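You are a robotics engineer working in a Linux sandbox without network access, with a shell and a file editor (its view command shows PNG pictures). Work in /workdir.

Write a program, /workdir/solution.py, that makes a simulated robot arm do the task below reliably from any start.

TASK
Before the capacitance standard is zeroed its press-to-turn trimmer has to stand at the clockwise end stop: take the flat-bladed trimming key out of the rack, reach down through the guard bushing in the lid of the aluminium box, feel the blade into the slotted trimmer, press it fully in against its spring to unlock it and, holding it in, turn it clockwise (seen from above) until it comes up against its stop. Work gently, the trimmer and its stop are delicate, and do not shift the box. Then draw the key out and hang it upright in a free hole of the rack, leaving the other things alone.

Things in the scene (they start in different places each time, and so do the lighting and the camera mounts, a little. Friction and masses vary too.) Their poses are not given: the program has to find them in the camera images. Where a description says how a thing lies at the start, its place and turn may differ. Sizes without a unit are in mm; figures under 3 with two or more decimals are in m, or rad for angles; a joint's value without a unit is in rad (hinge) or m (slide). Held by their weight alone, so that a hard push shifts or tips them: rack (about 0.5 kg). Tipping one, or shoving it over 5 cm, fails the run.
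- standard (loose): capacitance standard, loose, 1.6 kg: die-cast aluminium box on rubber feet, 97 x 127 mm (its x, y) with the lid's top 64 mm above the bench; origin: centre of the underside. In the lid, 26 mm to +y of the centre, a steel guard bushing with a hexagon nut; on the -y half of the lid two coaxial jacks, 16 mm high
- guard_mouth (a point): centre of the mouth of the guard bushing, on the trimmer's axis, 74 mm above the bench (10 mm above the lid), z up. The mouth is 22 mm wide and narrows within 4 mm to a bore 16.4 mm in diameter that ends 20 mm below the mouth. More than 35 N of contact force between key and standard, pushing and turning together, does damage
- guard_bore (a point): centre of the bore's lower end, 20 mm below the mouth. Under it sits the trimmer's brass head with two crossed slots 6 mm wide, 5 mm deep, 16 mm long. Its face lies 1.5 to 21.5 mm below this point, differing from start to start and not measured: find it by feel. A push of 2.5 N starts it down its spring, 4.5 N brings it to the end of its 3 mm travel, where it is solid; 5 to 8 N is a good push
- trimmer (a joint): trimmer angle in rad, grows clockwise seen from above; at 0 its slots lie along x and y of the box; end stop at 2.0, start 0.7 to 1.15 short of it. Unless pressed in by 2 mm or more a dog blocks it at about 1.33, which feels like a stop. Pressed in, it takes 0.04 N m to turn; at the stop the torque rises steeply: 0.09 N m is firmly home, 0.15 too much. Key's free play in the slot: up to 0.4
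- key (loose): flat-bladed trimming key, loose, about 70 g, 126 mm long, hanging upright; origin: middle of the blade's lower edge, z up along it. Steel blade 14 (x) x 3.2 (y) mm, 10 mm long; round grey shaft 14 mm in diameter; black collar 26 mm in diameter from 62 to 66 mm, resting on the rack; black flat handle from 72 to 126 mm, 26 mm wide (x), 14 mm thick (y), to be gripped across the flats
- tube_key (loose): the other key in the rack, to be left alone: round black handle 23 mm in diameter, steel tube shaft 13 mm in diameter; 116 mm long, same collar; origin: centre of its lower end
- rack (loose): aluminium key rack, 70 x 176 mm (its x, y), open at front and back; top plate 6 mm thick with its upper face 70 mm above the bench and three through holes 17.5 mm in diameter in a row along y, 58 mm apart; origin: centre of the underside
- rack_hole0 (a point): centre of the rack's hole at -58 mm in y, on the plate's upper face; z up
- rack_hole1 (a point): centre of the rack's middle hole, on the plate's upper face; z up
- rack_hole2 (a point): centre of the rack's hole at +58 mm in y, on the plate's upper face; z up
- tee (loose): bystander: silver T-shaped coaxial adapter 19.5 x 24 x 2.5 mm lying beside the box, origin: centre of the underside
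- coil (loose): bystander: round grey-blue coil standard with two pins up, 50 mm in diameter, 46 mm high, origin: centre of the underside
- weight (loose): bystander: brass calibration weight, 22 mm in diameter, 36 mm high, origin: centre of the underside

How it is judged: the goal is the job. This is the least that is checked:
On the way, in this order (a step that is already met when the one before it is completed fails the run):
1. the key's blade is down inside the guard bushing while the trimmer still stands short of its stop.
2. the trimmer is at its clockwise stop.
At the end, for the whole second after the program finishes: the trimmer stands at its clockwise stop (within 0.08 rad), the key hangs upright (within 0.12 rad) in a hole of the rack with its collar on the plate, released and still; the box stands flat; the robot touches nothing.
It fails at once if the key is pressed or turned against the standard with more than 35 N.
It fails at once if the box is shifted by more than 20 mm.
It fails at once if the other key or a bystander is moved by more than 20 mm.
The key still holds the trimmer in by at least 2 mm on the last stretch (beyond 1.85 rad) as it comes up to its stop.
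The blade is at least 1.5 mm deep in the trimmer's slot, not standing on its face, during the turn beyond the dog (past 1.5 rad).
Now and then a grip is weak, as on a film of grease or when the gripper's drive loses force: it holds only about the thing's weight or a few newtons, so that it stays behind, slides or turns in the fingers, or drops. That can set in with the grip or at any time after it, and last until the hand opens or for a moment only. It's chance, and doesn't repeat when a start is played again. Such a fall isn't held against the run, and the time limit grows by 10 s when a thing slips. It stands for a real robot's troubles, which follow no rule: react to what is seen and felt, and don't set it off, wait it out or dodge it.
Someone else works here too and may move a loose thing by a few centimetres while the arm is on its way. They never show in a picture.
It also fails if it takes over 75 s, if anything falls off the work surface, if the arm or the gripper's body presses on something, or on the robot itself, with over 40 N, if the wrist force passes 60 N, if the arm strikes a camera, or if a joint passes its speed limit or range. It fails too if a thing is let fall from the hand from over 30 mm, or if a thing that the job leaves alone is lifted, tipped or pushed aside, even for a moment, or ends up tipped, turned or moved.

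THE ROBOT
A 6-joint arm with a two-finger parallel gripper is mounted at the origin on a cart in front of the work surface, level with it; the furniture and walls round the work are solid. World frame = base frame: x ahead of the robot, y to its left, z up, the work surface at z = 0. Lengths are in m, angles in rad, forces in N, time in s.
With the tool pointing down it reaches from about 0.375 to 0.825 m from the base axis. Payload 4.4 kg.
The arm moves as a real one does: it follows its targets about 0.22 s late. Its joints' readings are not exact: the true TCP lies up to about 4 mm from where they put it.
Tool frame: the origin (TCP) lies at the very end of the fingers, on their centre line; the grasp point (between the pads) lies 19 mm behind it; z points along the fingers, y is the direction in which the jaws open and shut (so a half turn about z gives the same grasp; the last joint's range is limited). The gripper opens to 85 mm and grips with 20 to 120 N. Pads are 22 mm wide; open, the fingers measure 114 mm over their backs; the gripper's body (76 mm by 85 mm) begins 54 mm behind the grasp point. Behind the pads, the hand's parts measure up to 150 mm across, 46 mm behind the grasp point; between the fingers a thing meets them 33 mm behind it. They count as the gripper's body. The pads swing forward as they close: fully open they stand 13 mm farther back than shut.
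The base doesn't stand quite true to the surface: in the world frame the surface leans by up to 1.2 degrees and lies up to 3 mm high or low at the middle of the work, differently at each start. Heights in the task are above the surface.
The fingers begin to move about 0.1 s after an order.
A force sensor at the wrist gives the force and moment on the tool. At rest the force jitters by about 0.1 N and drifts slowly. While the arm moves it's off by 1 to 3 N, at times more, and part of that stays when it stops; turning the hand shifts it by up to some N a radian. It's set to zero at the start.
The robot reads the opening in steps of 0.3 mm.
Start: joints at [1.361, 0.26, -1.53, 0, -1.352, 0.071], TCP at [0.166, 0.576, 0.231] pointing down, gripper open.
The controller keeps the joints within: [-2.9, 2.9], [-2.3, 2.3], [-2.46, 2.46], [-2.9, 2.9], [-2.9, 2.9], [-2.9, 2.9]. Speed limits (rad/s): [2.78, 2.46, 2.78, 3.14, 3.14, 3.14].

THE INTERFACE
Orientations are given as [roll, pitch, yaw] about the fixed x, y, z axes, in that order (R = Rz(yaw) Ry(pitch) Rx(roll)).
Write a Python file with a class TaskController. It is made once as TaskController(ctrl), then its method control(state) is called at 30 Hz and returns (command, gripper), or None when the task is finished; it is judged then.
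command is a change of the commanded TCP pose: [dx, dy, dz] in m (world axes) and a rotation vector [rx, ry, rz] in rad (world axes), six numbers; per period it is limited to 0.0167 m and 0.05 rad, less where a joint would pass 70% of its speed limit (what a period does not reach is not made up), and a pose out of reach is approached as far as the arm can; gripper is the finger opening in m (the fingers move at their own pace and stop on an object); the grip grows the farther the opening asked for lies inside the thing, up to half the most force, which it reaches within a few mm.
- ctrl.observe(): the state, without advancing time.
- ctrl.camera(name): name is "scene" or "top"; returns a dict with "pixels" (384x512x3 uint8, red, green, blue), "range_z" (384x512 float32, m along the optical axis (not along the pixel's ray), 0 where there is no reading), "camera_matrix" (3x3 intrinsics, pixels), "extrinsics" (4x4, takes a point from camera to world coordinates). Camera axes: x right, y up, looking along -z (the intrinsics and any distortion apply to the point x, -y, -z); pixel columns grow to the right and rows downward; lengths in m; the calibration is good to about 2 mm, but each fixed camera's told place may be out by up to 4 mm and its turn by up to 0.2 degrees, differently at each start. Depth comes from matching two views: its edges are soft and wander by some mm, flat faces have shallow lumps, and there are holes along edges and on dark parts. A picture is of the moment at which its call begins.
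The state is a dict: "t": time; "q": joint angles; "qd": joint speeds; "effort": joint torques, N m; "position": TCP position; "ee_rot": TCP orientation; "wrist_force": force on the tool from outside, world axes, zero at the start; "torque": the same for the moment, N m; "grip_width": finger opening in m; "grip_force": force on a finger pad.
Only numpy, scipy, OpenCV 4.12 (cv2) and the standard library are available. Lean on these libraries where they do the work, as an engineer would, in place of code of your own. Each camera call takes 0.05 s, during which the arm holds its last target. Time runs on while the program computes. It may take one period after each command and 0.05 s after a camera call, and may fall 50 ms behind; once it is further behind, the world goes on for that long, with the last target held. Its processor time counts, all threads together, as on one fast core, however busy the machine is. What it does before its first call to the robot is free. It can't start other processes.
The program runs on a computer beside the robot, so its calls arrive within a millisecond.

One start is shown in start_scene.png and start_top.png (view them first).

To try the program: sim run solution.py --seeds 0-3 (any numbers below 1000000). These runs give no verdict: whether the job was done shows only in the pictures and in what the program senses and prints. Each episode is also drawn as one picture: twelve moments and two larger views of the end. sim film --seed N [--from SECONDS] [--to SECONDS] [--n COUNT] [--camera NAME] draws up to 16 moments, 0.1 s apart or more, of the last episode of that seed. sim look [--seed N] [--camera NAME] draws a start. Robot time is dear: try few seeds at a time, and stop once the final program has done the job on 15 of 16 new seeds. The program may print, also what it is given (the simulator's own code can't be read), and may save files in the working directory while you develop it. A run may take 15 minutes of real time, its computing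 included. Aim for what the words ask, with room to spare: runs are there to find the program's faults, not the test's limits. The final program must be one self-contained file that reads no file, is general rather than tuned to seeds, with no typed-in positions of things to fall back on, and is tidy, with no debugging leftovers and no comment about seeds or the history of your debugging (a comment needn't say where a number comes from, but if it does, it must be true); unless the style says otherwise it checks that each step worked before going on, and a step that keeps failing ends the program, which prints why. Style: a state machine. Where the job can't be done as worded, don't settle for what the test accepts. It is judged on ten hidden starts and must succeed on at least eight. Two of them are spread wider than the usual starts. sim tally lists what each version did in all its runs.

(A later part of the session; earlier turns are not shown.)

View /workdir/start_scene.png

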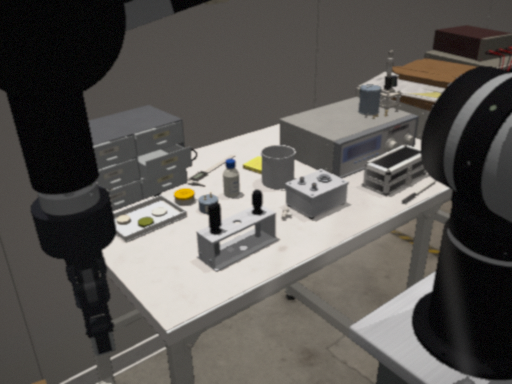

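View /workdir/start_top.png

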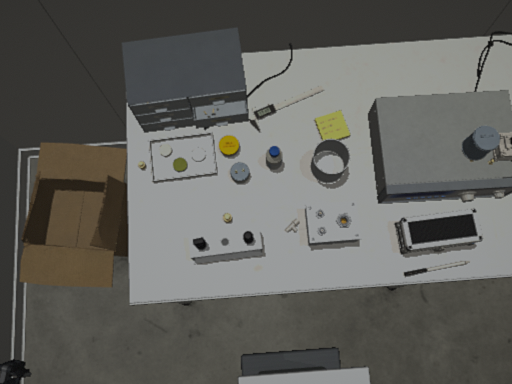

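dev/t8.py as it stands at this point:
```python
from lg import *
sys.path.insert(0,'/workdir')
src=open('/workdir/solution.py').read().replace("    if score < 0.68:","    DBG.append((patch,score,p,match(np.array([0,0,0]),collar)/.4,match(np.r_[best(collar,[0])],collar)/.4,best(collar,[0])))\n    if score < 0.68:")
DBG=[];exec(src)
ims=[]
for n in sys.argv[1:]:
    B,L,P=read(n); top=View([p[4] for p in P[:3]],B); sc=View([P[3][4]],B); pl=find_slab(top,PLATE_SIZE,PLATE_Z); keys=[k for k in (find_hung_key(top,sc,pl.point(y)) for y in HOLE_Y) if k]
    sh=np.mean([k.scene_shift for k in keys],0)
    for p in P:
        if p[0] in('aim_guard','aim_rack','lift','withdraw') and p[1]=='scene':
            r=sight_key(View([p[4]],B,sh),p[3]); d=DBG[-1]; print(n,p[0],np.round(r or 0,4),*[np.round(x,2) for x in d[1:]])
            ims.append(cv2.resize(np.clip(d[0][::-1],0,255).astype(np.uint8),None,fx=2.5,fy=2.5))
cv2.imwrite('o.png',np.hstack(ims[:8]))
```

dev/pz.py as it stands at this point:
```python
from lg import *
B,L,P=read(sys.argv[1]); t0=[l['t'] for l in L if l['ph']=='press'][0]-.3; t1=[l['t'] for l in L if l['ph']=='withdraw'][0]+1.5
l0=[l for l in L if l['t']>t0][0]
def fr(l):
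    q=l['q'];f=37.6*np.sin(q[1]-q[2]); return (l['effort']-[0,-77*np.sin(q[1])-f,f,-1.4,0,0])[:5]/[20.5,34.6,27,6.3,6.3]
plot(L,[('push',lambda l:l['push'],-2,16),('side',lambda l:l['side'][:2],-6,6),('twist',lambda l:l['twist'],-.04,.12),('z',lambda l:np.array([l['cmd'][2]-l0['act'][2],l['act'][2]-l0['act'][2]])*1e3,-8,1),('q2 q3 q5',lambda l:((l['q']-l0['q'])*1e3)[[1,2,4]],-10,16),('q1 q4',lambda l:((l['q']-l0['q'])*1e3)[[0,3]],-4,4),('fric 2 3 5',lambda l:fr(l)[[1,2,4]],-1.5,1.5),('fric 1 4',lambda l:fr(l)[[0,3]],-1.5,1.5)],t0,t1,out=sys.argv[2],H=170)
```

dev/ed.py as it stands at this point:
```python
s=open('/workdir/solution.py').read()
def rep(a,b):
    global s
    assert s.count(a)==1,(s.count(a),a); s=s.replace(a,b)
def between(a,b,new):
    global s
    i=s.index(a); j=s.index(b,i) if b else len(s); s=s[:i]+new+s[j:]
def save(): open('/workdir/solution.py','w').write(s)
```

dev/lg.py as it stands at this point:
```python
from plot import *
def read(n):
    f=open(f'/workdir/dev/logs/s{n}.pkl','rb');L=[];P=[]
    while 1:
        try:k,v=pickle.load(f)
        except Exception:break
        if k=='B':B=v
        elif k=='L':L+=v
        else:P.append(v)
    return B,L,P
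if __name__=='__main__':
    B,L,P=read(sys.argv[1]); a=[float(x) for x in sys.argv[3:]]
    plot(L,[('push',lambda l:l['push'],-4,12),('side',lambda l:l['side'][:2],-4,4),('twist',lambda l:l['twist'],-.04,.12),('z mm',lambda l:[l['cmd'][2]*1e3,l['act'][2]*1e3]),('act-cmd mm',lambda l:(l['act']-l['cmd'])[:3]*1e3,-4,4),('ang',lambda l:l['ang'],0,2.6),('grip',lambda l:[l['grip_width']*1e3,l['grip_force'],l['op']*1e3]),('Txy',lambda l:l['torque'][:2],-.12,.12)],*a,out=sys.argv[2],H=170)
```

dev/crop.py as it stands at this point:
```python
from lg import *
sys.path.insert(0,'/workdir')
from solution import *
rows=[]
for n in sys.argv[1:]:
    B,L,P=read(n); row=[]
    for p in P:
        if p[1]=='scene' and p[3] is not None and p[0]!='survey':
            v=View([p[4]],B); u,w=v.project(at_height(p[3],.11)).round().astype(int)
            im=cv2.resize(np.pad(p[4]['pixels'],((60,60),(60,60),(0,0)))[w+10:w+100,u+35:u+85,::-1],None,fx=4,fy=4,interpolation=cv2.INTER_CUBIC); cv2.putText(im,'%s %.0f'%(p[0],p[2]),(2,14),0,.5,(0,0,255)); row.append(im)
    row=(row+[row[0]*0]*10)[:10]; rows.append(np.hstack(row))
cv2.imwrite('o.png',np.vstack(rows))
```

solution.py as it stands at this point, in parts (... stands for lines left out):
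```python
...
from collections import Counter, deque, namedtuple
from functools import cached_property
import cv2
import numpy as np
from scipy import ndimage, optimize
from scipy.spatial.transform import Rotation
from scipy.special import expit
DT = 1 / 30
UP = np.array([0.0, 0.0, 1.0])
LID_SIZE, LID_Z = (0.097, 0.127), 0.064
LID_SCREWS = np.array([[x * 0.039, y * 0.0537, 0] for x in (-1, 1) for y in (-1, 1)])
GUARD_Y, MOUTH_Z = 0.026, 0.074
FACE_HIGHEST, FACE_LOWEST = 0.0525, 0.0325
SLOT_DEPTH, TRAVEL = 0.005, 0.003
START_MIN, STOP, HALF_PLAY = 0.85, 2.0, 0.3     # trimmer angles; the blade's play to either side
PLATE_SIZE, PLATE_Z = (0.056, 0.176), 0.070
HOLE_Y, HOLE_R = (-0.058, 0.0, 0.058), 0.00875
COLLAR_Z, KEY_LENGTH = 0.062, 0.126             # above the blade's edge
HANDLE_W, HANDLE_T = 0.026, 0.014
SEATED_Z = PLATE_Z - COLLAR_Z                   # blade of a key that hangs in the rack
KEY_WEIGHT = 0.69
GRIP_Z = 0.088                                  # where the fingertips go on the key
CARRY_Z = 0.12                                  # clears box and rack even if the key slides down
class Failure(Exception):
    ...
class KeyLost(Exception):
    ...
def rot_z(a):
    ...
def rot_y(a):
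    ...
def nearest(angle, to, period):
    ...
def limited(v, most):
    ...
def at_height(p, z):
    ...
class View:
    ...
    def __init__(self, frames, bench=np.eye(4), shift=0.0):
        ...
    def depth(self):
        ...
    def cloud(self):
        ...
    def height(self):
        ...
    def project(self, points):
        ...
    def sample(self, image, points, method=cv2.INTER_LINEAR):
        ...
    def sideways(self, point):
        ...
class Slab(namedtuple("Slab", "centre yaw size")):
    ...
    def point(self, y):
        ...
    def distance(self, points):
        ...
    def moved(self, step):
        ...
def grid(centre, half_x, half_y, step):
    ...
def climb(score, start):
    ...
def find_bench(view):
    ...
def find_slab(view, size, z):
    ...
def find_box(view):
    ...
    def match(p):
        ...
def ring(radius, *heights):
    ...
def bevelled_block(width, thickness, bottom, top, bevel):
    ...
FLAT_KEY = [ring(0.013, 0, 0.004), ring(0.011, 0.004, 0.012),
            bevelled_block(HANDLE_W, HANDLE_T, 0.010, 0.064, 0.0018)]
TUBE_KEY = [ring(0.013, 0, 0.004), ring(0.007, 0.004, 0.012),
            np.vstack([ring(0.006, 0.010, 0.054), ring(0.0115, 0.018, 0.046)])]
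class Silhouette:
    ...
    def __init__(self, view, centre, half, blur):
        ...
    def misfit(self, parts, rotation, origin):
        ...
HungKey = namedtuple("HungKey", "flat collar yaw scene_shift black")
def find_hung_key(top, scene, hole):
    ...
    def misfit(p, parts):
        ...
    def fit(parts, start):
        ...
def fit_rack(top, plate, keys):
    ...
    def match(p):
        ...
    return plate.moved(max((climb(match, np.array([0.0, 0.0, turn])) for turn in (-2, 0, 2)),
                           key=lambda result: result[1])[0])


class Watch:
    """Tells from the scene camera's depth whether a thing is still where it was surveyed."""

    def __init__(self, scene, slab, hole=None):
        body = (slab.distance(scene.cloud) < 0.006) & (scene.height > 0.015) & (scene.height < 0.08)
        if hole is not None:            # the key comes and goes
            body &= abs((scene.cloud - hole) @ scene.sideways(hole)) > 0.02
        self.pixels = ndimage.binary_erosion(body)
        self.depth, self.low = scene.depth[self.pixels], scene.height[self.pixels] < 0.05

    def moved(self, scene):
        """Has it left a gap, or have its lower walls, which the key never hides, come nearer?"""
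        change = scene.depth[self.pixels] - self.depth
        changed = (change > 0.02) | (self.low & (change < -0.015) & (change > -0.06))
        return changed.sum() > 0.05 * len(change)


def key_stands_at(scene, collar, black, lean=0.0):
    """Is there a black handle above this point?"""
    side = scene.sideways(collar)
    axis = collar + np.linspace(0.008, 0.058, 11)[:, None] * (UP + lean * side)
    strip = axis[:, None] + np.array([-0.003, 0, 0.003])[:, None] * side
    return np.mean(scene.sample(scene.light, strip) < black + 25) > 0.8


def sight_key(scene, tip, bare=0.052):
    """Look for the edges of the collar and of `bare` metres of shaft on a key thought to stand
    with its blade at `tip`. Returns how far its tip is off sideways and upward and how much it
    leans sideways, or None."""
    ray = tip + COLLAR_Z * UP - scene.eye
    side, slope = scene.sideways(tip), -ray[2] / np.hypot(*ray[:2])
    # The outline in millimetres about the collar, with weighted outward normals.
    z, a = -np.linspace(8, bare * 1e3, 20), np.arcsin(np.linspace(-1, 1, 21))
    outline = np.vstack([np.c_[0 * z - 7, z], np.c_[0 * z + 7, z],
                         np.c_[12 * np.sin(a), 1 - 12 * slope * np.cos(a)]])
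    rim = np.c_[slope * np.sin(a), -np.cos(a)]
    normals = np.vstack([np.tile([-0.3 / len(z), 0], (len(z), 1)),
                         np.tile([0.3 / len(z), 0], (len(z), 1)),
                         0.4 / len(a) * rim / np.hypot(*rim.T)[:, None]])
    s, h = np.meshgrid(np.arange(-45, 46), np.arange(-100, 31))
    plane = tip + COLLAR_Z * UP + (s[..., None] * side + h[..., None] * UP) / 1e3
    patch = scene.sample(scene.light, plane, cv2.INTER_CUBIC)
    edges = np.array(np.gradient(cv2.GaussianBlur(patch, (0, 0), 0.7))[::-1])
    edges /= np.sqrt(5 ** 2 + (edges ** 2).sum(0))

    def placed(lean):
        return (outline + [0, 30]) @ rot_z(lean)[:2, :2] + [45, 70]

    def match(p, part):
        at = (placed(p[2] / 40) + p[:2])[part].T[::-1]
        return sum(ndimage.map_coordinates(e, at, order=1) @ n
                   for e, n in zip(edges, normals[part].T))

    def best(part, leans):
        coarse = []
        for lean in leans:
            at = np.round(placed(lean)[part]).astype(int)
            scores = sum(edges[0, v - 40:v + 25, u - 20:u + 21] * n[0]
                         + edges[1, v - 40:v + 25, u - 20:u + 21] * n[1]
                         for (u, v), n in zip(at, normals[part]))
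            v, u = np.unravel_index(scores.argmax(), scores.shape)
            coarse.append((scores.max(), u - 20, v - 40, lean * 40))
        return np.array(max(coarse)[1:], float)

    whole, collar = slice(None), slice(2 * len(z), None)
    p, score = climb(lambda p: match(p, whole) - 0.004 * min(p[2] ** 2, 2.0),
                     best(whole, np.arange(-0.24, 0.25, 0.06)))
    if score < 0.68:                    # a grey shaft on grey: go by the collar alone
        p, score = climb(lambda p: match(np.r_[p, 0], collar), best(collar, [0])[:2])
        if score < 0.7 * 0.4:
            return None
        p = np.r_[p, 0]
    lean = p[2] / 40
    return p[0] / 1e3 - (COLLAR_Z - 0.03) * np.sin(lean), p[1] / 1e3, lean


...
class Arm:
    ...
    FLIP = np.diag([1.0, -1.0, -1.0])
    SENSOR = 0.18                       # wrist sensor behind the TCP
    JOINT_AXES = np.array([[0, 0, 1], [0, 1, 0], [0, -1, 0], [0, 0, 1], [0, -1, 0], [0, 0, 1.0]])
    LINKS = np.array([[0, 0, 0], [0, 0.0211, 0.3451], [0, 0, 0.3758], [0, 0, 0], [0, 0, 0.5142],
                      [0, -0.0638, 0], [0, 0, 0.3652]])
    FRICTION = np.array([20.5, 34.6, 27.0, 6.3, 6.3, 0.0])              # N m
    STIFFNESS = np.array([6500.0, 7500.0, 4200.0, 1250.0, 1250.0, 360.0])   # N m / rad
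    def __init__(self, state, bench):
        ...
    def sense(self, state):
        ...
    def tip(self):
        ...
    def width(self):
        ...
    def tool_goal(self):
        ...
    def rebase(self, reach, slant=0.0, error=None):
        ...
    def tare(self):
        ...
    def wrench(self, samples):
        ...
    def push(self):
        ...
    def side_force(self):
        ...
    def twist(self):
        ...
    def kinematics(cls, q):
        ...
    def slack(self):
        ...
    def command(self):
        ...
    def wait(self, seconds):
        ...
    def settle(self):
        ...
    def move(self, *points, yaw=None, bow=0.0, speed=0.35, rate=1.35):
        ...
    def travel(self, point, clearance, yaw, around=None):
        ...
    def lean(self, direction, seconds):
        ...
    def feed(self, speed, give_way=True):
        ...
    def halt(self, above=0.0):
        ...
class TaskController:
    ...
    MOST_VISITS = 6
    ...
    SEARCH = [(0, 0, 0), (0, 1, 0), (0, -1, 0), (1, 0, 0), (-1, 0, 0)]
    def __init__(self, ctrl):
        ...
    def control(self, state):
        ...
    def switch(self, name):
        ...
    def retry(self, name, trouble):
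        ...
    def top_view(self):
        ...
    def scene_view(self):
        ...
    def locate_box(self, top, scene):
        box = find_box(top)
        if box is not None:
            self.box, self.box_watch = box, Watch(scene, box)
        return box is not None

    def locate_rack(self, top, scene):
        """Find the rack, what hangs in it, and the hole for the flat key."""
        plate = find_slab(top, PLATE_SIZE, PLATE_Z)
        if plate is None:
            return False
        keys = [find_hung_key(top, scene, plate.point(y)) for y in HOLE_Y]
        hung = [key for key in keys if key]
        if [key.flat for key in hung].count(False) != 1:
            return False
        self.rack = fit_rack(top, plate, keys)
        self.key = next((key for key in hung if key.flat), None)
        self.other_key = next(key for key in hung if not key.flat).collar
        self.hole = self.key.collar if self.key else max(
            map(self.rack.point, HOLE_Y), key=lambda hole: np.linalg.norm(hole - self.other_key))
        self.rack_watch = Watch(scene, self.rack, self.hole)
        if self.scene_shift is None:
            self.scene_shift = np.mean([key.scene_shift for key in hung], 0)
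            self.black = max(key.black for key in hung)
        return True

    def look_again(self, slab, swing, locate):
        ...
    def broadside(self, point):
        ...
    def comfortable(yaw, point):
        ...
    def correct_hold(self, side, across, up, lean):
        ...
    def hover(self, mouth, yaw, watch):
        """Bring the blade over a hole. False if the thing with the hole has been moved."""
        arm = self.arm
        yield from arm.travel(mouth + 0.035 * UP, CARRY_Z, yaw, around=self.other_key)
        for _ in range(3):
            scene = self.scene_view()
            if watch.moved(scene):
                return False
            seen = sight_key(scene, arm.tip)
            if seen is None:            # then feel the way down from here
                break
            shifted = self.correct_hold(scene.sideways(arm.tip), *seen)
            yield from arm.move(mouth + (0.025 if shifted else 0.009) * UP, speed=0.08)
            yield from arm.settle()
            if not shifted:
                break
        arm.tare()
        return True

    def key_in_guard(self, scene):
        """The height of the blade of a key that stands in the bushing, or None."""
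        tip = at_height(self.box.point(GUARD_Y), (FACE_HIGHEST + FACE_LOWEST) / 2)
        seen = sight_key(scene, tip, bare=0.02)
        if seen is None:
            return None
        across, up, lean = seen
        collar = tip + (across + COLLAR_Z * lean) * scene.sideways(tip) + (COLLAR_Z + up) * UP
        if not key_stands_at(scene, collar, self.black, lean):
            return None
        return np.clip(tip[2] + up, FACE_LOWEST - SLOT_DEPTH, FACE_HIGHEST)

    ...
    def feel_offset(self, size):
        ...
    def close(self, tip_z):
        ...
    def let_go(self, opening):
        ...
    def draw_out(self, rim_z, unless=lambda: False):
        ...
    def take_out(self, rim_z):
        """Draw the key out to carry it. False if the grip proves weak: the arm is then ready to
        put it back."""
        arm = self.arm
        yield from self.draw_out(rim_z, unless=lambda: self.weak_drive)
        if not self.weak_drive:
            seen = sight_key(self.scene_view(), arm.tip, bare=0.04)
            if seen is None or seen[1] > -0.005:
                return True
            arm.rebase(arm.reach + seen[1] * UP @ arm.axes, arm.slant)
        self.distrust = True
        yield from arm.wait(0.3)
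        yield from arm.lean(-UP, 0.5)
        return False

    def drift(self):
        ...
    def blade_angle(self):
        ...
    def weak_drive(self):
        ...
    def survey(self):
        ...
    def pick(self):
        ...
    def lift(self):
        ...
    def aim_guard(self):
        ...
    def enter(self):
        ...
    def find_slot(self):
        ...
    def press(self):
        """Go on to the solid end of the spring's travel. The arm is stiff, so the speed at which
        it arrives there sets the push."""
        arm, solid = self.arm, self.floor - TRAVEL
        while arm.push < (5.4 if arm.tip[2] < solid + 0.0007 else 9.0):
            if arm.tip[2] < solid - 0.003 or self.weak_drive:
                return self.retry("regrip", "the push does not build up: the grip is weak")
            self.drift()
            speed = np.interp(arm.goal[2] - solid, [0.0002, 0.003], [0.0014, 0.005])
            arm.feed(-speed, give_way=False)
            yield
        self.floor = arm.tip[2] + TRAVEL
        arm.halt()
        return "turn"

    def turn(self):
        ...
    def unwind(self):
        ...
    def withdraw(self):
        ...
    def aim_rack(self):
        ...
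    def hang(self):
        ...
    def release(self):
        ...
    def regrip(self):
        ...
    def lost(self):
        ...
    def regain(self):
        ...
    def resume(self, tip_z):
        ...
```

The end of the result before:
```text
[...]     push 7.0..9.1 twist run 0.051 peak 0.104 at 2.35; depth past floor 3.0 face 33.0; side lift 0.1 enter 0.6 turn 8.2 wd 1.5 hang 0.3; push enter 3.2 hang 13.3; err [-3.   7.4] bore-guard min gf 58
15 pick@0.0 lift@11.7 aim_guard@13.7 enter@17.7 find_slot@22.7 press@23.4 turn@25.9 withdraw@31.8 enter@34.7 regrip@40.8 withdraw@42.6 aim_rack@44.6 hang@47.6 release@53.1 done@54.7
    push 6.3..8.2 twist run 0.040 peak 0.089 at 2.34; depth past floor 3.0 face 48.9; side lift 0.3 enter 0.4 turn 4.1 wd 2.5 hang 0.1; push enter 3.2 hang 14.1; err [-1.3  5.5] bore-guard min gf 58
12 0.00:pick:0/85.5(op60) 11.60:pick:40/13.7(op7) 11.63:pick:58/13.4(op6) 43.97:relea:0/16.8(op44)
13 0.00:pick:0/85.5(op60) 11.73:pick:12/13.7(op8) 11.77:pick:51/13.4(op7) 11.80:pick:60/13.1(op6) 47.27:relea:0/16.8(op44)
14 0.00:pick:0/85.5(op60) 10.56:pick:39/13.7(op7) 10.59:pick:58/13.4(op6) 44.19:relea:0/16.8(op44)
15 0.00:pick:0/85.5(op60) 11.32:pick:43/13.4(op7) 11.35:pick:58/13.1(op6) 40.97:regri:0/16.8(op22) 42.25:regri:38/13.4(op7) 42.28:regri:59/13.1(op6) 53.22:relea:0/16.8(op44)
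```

```bash
cd /workdir/dev; python3 t8.py 15 | cut -c1-110; cp o.png o2.png; python3 pz.py 13 o.png
```

View /workdir/dev/o.png

View /workdir/dev/o2.png

```text
15 lift [ 0.001  -0.0006  0.0002] 0.86 [ 1.   -0.62  0.01] 0.81 0.83 [ 1. -1.  0.]
15 aim_guard [-0.0006 -0.0014  0.    ] 0.65 [-0.01 -1.03 -0.02] 0.72 0.77 [-1. -1.  0.]
15 withdraw [-0.0019 -0.0019  0.0171] 0.71 [-1.37 -1.94  0.68] 0.7 0.77 [-1. -2.  0.]
15 withdraw [-0.0011 -0.0011  0.0057] 0.7 [-0.92 -1.05  0.23] 0.73 0.77 [-1. -1.  0.]
15 aim_rack [ 0.001  -0.0009 -0.0004] 0.85 [ 1.   -0.92 -0.01] 0.81 0.83 [ 1. -1.  0.]
```

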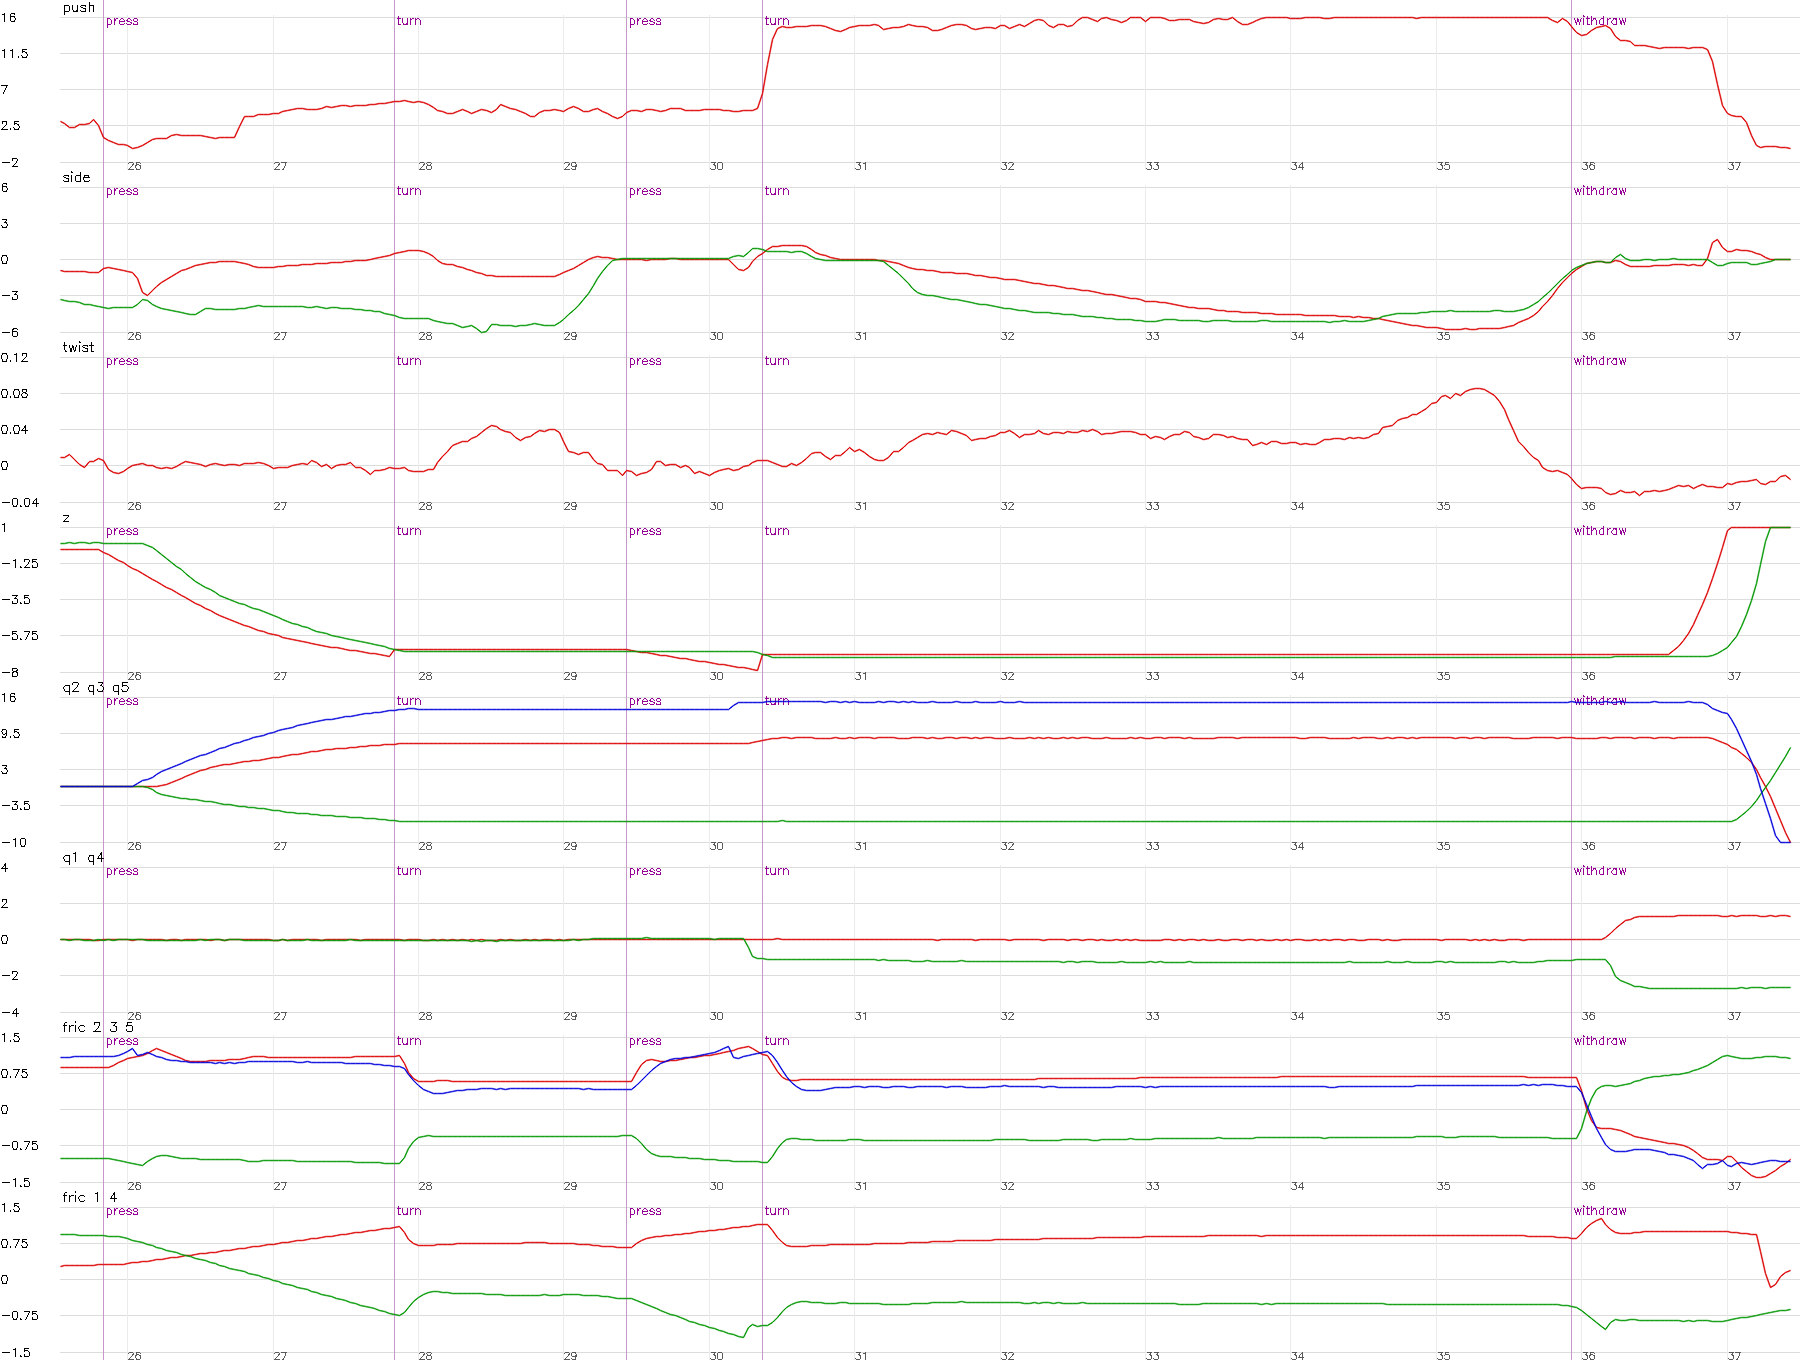

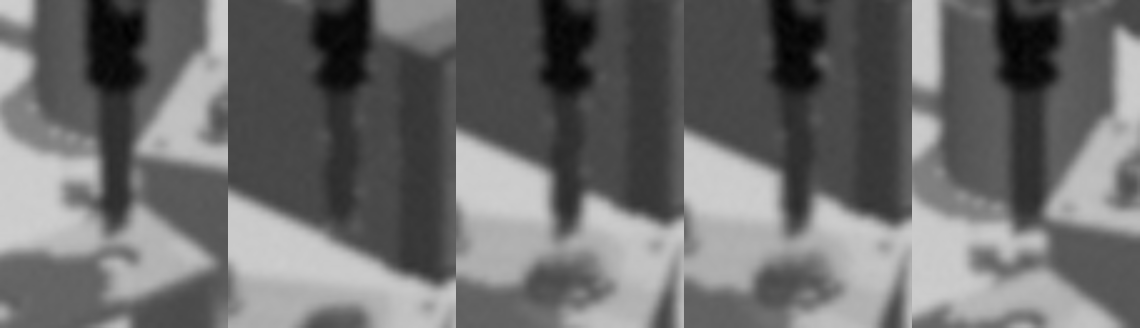

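```bash
cd /workdir/dev; python3 - <<'E'
from ed import *
rep('def sight_key(scene, tip, bare=0.052):','def sight_key(scene, tip, black, bare=0.052):')
rep('''    def placed(lean):
        return (outline + [0, 30]) @ rot_z(lean)[:2, :2] + [45, 70]
''','''    blackness = np.clip((black + 32 - cv2.blur(patch, (9, 3))) / 16, 0, 1)

    def placed(lean, points=outline):
        return (points + [0, 30]) @ rot_z(lean)[:2, :2] + [45, 70]
''')
rep('''(edges ** 2).sum(0))

    blackness''','''(edges ** 2).sum(0))
    blackness''')
rep('''            v, u = np.unravel_index(scores.argmax(), scores.shape)
            coarse''','''            u, v = np.round(placed(lean, np.array([0, 3]))).astype(int)
            scores = scores * blackness[v - 40:v + 25, u - 20:u + 21]
            v, u = np.unravel_index(scores.argmax(), scores.shape)
            coarse''')
rep('''        p = np.r_[p, 0]
''','''        p = np.r_[p, 0]
    if ndimage.map_coordinates(blackness, (placed(p[2] / 40, np.array([[0, 3]])) + p[:2]).T[::-1],
                               order=1)[0] < 0.5:
        return None
''')
rep('sight_key(scene, arm.tip)','sight_key(scene, arm.tip, self.black)')
rep('sight_key(scene, tip, bare=0.02)','sight_key(scene, tip, self.black, bare=0.02)')
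rep('sight_key(self.scene_view(), arm.tip, bare=0.04)','sight_key(self.scene_view(), arm.tip, self.black)')
rep('def __init__(self, scene, slab, hole=None):','def __init__(self, scene, slab, share, hole=None):')
rep('''        self.pixels = ndimage''','''        self.share = share              # of the pixels, beyond what their soft edges account for
        self.pixels = ndimage''')
rep('0.05 * len(change)','self.share * len(change)')
rep('Watch(scene, box)','Watch(scene, box, 0.045)')
rep('Watch(scene, self.rack, self.hole)','Watch(scene, self.rack, 0.11, self.hole)')
rep('''        while arm.push < (5.4 if arm.tip[2] < solid + 0.0007 else 9.0):
''','''        while arm.push < 9.0:
            if arm.tip[2] < solid + 0.0008 and arm.push > max(5.2, arm.wrench(10)[2] + 0.7):
                break
''')
save()
E
cat > t8.py <<'E'
from lg import *
sys.path.insert(0,'/workdir')
from solution import *
for n in sys.argv[1:]:
    B,L,P=read(n); top=View([p[4] for p in P[:3]],B); sc=View([P[3][4]],B); pl=find_slab(top,PLATE_SIZE,PLATE_Z); keys=[k for k in (find_hung_key(top,sc,pl.point(y)) for y in HOLE_Y) if k]
    sh=np.mean([k.scene_shift for k in keys],0); bl=max(k.black for k in keys); o=[]
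    class c: box=find_box(top); black=bl
    for p in P:
        if p[1]!='scene': continue
        v=View([p[4]],B,sh)
        if p[0] in('aim_guard','aim_rack','lift','withdraw'):
            rs=[sight_key(v,p[3]+[0,0,dz],bl) for dz in(0,.025,-.012)]
            o.append(p[0][:5]+' '+'/'.join('None' if r is None else '%.0f,%.0f,%.2f'%(r[0]*1e3,(r[1]+dz)*1e3,r[2]) for r,dz in zip(rs,(0,.025,-.012))))
        if p[0] in('regrip','regain','lost','release','survey'): o.append('%s:%s'%(p[0][:4],np.round(TaskController.key_in_guard(c,v) or 0,3)))
    print(n,bl,' | '.join(o))
E
python3 t8.py 0 1 2 3 4 5 6 7 12 13 14 15 d11 d9; python3 lg.py 13 o.png 5 27
```

View /workdir/dev/o.png

```text
0 54.0 surv:0 | aim_g 0,-0,0.00/-0,-0,0.00/-0,-0,0.00 | aim_r 0,0,-0.00/0,-0,-0.00/-0,0,0.00 | rele:0
1 20.0 surv:0 | aim_g -1,1,-0.00/-1,1,-0.00/-1,1,-0.00 | aim_r 1,1,-0.01/1,1,-0.01/1,1,-0.01 | rele:0
2 18.5 surv:0 | aim_g -1,-1,-0.00/-1,-1,-0.00/-1,-0,-0.00 | aim_r 0,-0,-0.00/-0,-0,0.00/0,0,0.00 | rele:0
3 19.0 surv:0 | aim_g -0,2,0.00/0,2,0.00/-0,2,0.00 | aim_r 1,0,0.00/1,0,0.00/1,0,0.00 | rele:0
4 59.0 surv:0 | lift -0,0,0.01/-0,-0,0.01/-0,0,0.01 | aim_g -1,1,-0.00/-1,0,-0.00/-1,1,-0.00 | aim_g -2,1,0.08/-2,1,0.08/-2,1,0.08 | aim_g -1,1,-0.00/-1,1,0.00/-1,1,-0.00 | regr:0.038 | withd -2,-1,0.00/-2,-1,0.00/-2,-1,0.00 | aim_r 1,-1,-0.00/1,-1,-0.00/1,-1,-0.00 | rele:0
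5 18.0 surv:0 | lift 2,-2,0.00/2,-2,0.00/2,-2,0.00 | aim_g -1,-1,0.00/-1,-1,0.00/-1,-0,0.00 | withd -1,-1,0.00/-1,-1,-0.00/-1,-1,0.00 | aim_r 2,-1,-0.00/2,-1,-0.00/2,-0,-0.00 | rele:0
6 62.0 surv:0 | lift -0,-0,-0.00/-0,-0,0.00/-0,-0,0.00 | aim_g 0,0,-0.01/0,0,-0.01/0,1,-0.01 | withd -1,0,0.00/-1,0,-0.00/-1,1,0.00 | aim_r 0,-0,-0.00/0,-0,-0.00/0,0,0.00 | rele:0
7 49.0 surv:0 | lift -0,-0,0.00/-0,-0,0.00/-0,0,0.00 | aim_g -0,1,-0.01/-0,1,-0.01/-0,1,-0.01 | withd -1,0,0.00/-1,-0,-0.00/-1,0,0.00 | aim_r 1,0,-0.01/1,0,-0.01/1,0,-0.01 | rele:0
12 18.0 surv:0 | lift None/None/None | aim_g -1,3,0.00/-1,3,-0.00/-1,3,0.00 | withd -1,2,0.00/-1,2,-0.00/-1,2,0.00 | aim_r None/None/None | rele:0
13 17.5 surv:0 | lift 2,-1,0.00/2,-1,0.00/2,-1,0.00 | aim_g 1,0,0.00/1,0,0.00/1,0,0.00 | withd -1,0,0.00/-1,-0,0.00/-1,0,-0.00 | aim_r -0,-0,0.00/-0,-1,0.00/-0,-0,0.00 | rele:0
14 63.0 surv:0 | lift 1,-0,0.00/1,-0,0.00/1,0,0.00 | aim_g -1,-1,0.00/-1,-2,0.00/-1,-1,0.00 | withd -1,-2,0.00/-1,-2,0.00/-1,-1,-0.00 | aim_r 0,-1,0.00/0,-2,0.00/0,-1,0.00 | rele:0
15 16.0 surv:0 | lift 1,-1,0.00/1,-1,0.00/1,-1,0.00 | aim_g -1,-1,0.00/-1,-2,0.00/-1,-1,0.00 | withd -2,-2,0.02/-2,-2,0.02/-2,-2,0.02 | regr:0.043 | withd -1,-1,0.01/-1,-2,0.01/-1,-1,0.01 | aim_r 1,-1,-0.00/1,-1,0.00/1,-1,-0.00 | rele:0
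d11 18.0 surv:0 | lift 0,2,-0.00/-0,2,0.00/0,2,-0.00 | aim_g None/-1,31,0.00/None | lost:0.031 | rega:0.032 | withd -1,-6,0.01/-1,-6,0.01/-1,-6,0.01 | aim_r 3,-3,0.05/4,-3,0.02/4,-2,0.02 | aim_r 0,-2,0.00/0,-2,0.01/0,-2,0.00 | rele:0
d9 18.0 surv:0 | lift 1,0,0.00/1,0,0.00/1,0,0.00 | lost:0 | surv:0
```

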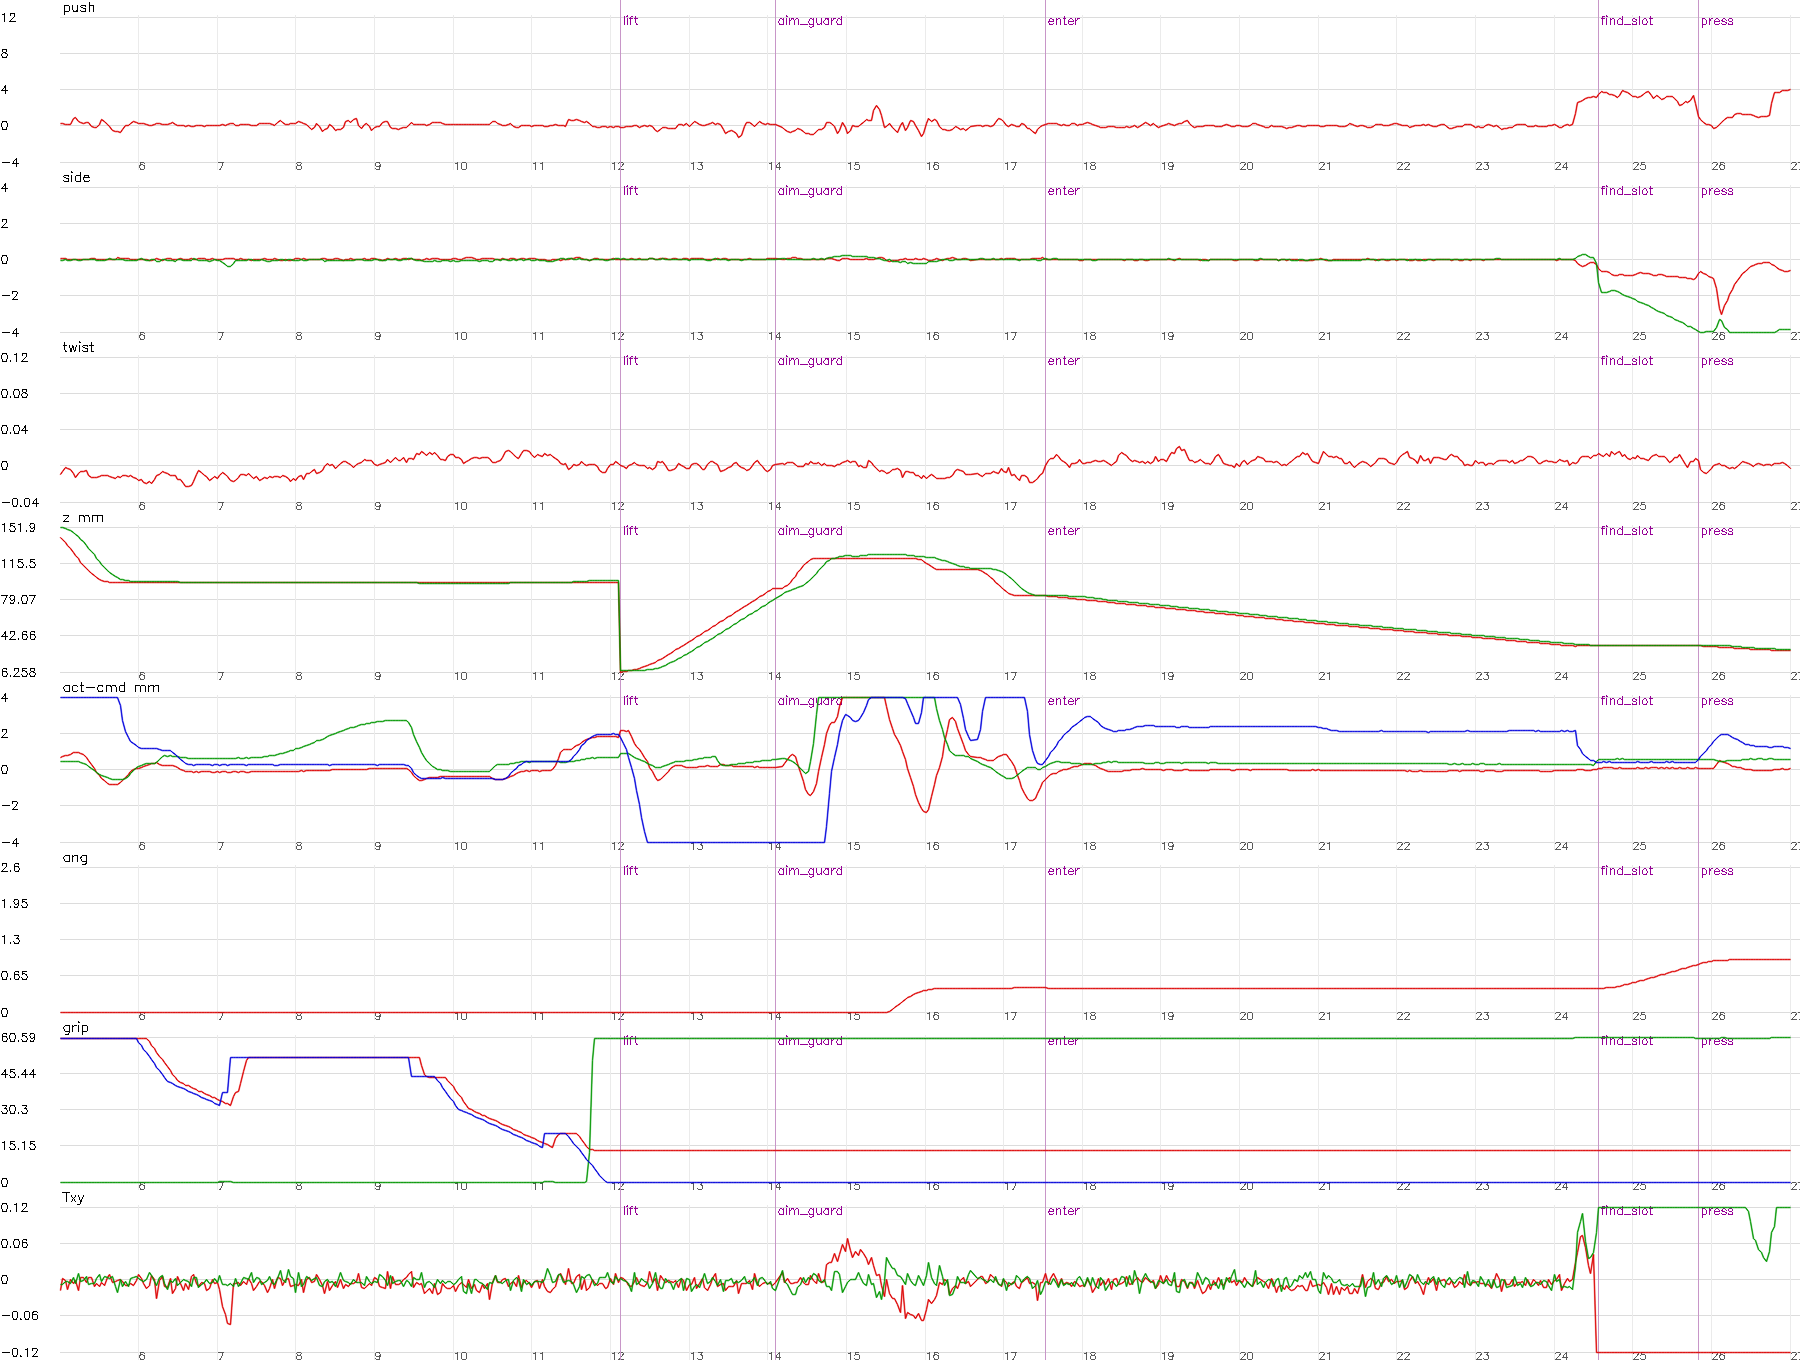

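```bash
cd /workdir/dev; python3 crop.py 12 14; cp o.png o2.png; cat > t10.py <<'E'
from lg import *
sys.path.insert(0,'/workdir')
from solution import *
def fr(l):
    q=l['q'];f=37.6*np.sin(q[1]-q[2]); return (l['effort']-[0,-77*np.sin(q[1])-f,f,-1.4,0,0])[:5]/[20.5,34.6,27,6.3,6.3]
for n in sys.argv[1:]:
    B,L,P=read(n); top=View([p[4] for p in P[:3]],B); sc=View([P[3][4]],B); pl=find_slab(top,PLATE_SIZE,PLATE_Z); keys=[k for k in (find_hung_key(top,sc,pl.point(y)) for y in HOLE_Y) if k]
    sh=np.mean([k.scene_shift for k in keys],0); o=[]; k=[k for k in keys if k.flat][0]
    for p in P:
        if p[1]!='scene': continue
        v=View([p[4]],B,sh); tip=p[3] if p[0] in('aim_guard','aim_rack','lift','withdraw') else k.collar-COLLAR_Z*UP
        o.append(p[0][:5]+' %d/%d/%d'%tuple(v.sample(v.light,tip+np.array([[0,0,.076],[0,0,.064],[0,0,.044]]))))
    print(n,[k.black for k in keys],' '.join(o))
    i=[i for i,l in enumerate(L) if l['ph'] in('lift','hang')][0]; W=L[i-26:i]; F=np.array([fr(l) for l in W])*[1,-1,1,1,-1]
    print('     close: moved',((W[-1]['position']-W[0]['position'])*1e3).round(1),'dq',((W[-1]['q']-W[0]['q'])*1e3)[[1,2,4]].round(1),'f0',F[0,[1,2,4]].round(2),'fmax',F[8:,[1,2,4]].max(0).round(2),'fend',F[-1,[1,2,4]].round(2))
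E
python3 t10.py 0 1 3 4 5 6 7 12 13 14 15
```

View /workdir/dev/o2.png

```text
0 [np.float32(54.0), np.float32(52.0)] surve 51/53/192 pick 47/47/106 aim_g 37/40/66 aim_r 43/42/65 relea 45/47/103
     close: moved [-0.2  0.4  0. ] dq [-0.1  0.1 -0. ] f0 [ 0.51 -0.6   0.1 ] fmax [1.   0.62 0.99] fend [0.88 0.58 0.73]
1 [np.float32(20.0), np.float32(20.0)] surve 17/19/182 pick 13/15/93 aim_g 17/14/60 aim_r 16/13/58 relea 11/17/88
     close: moved [ 0.5  0.1 -0.3] dq [ 2.9  2.7 -1.3] f0 [-0.85  0.8   1.19] fmax [1.04 1.2  1.11] fend [1.04 0.95 1.11]
3 [np.float32(18.0), np.float32(19.0)] surve 16/20/150 pick 13/13/77 aim_g 10/13/50 aim_r 13/14/52 relea 13/14/76
     close: moved [1.9 0.2 1.8] dq [-0.   3.8 -1.4] f0 [-0.34  0.89 -0.5 ] fmax [0.48 1.03 1.29] fend [0.48 0.92 0.99]
4 [np.float32(55.0), np.float32(59.0)] surve 58/58/203 pick 43/44/109 lift 48/41/62 aim_g 32/35/57 aim_g 36/33/58 aim_g 34/35/58 regri 198/142/174 withd 36/38/60 aim_r 44/44/63 relea 44/43/107
     close: moved [ 0.  -0.  -0.1] dq [ 1.5  1.6 -1.5] f0 [-0.71  0.89  1.09] fmax [1.07 1.17 1.3 ] fend [1.07 0.95 0.98]
5 [np.float32(18.0), np.float32(18.0)] surve 16/21/226 pick 11/15/197 lift 13/15/47 aim_g 8/13/45 withd 13/15/48 aim_r 8/14/48 relea 14/14/193
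     close: moved [ 0.1 -0.5 -0.8] dq [ 1.6  0.2 -0. ] f0 [-1.2   0.88  0.99] fmax [0.66 1.02 1.15] fend [0.66 0.97 1.14]
6 [np.float32(37.0), np.float32(62.0)] surve 36/40/208 pick 28/32/119 lift 24/24/70 aim_g 39/42/73 withd 41/43/75 aim_r 23/24/66 relea 28/32/118
     close: moved [2.4 0.8 2.4] dq [-0.2  4.9 -1.1] f0 [ 0.99  0.43 -0.01] fmax [0.43 0.99 1.23] fend [0.43 0.98 1.06]
7 [np.float32(49.0), np.float32(47.0)] surve 47/48/199 pick 39/41/97 lift 40/41/59 aim_g 38/38/54 withd 36/38/56 aim_r 40/42/59 relea 41/40/95
     close: moved [-0.3 -0.2 -1.1] dq [ 3.4  1.7 -1.3] f0 [-1.17  0.84  1.08] fmax [0.91 1.06 1.29] fend [0.91 0.97 0.96]
12 [np.float32(13.0), np.float32(18.0)] surve 9/8/191 pick 10/12/111 lift 65/57/48 aim_g 10/17/46 withd 26/30/55 aim_r 51/65/71 relea 11/12/108
     close: moved [ 0.8  0.  -0.2] dq [ 3.6  3.3 -1.1] f0 [-1.11  0.9   1.03] fmax [0.87 1.12 1.24] fend [0.87 0.99 0.96]
13 [np.float32(17.5), np.float32(16.0)] surve 16/17/167 pick 12/12/155 lift 13/12/48 aim_g 9/11/45 withd 11/9/46 aim_r 8/11/47 relea 12/8/100
     close: moved [0.7 0.2 1.5] dq [-3.2 -0.  -0. ] f0 [0.89 0.1  0.46] fmax [1.1  0.64 1.19] fend [0.89 0.64 1.19]
14 [np.float32(63.0), np.float32(61.0)] surve 61/62/170 pick 53/53/90 lift 52/53/73 aim_g 43/47/66 withd 47/45/67 aim_r 50/52/74 relea 51/52/88
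     close: moved [ 0.3 -0.2 -0.5] dq [ 2.9  2.1 -1.2] f0 [-0.88  0.79  1.14] fmax [1.01 0.98 1.1 ] fend [1.01 0.94 1.1 ]
15 [np.float32(16.0), np.float32(15.0)] surve 15/15/184 pick 10/10/161 lift 9/14/48 aim_g 12/12/48 withd 10/12/48 regri 106/113/114 withd 9/13/49 aim_r 9/16/49 relea 11/16/148
     close: moved [2.3 0.5 2. ] dq [-0.   4.6 -1.4] f0 [-0.48  1.16  1.19] fmax [0.6  0.94 0.99] fend [0.6  0.88 0.97]
```

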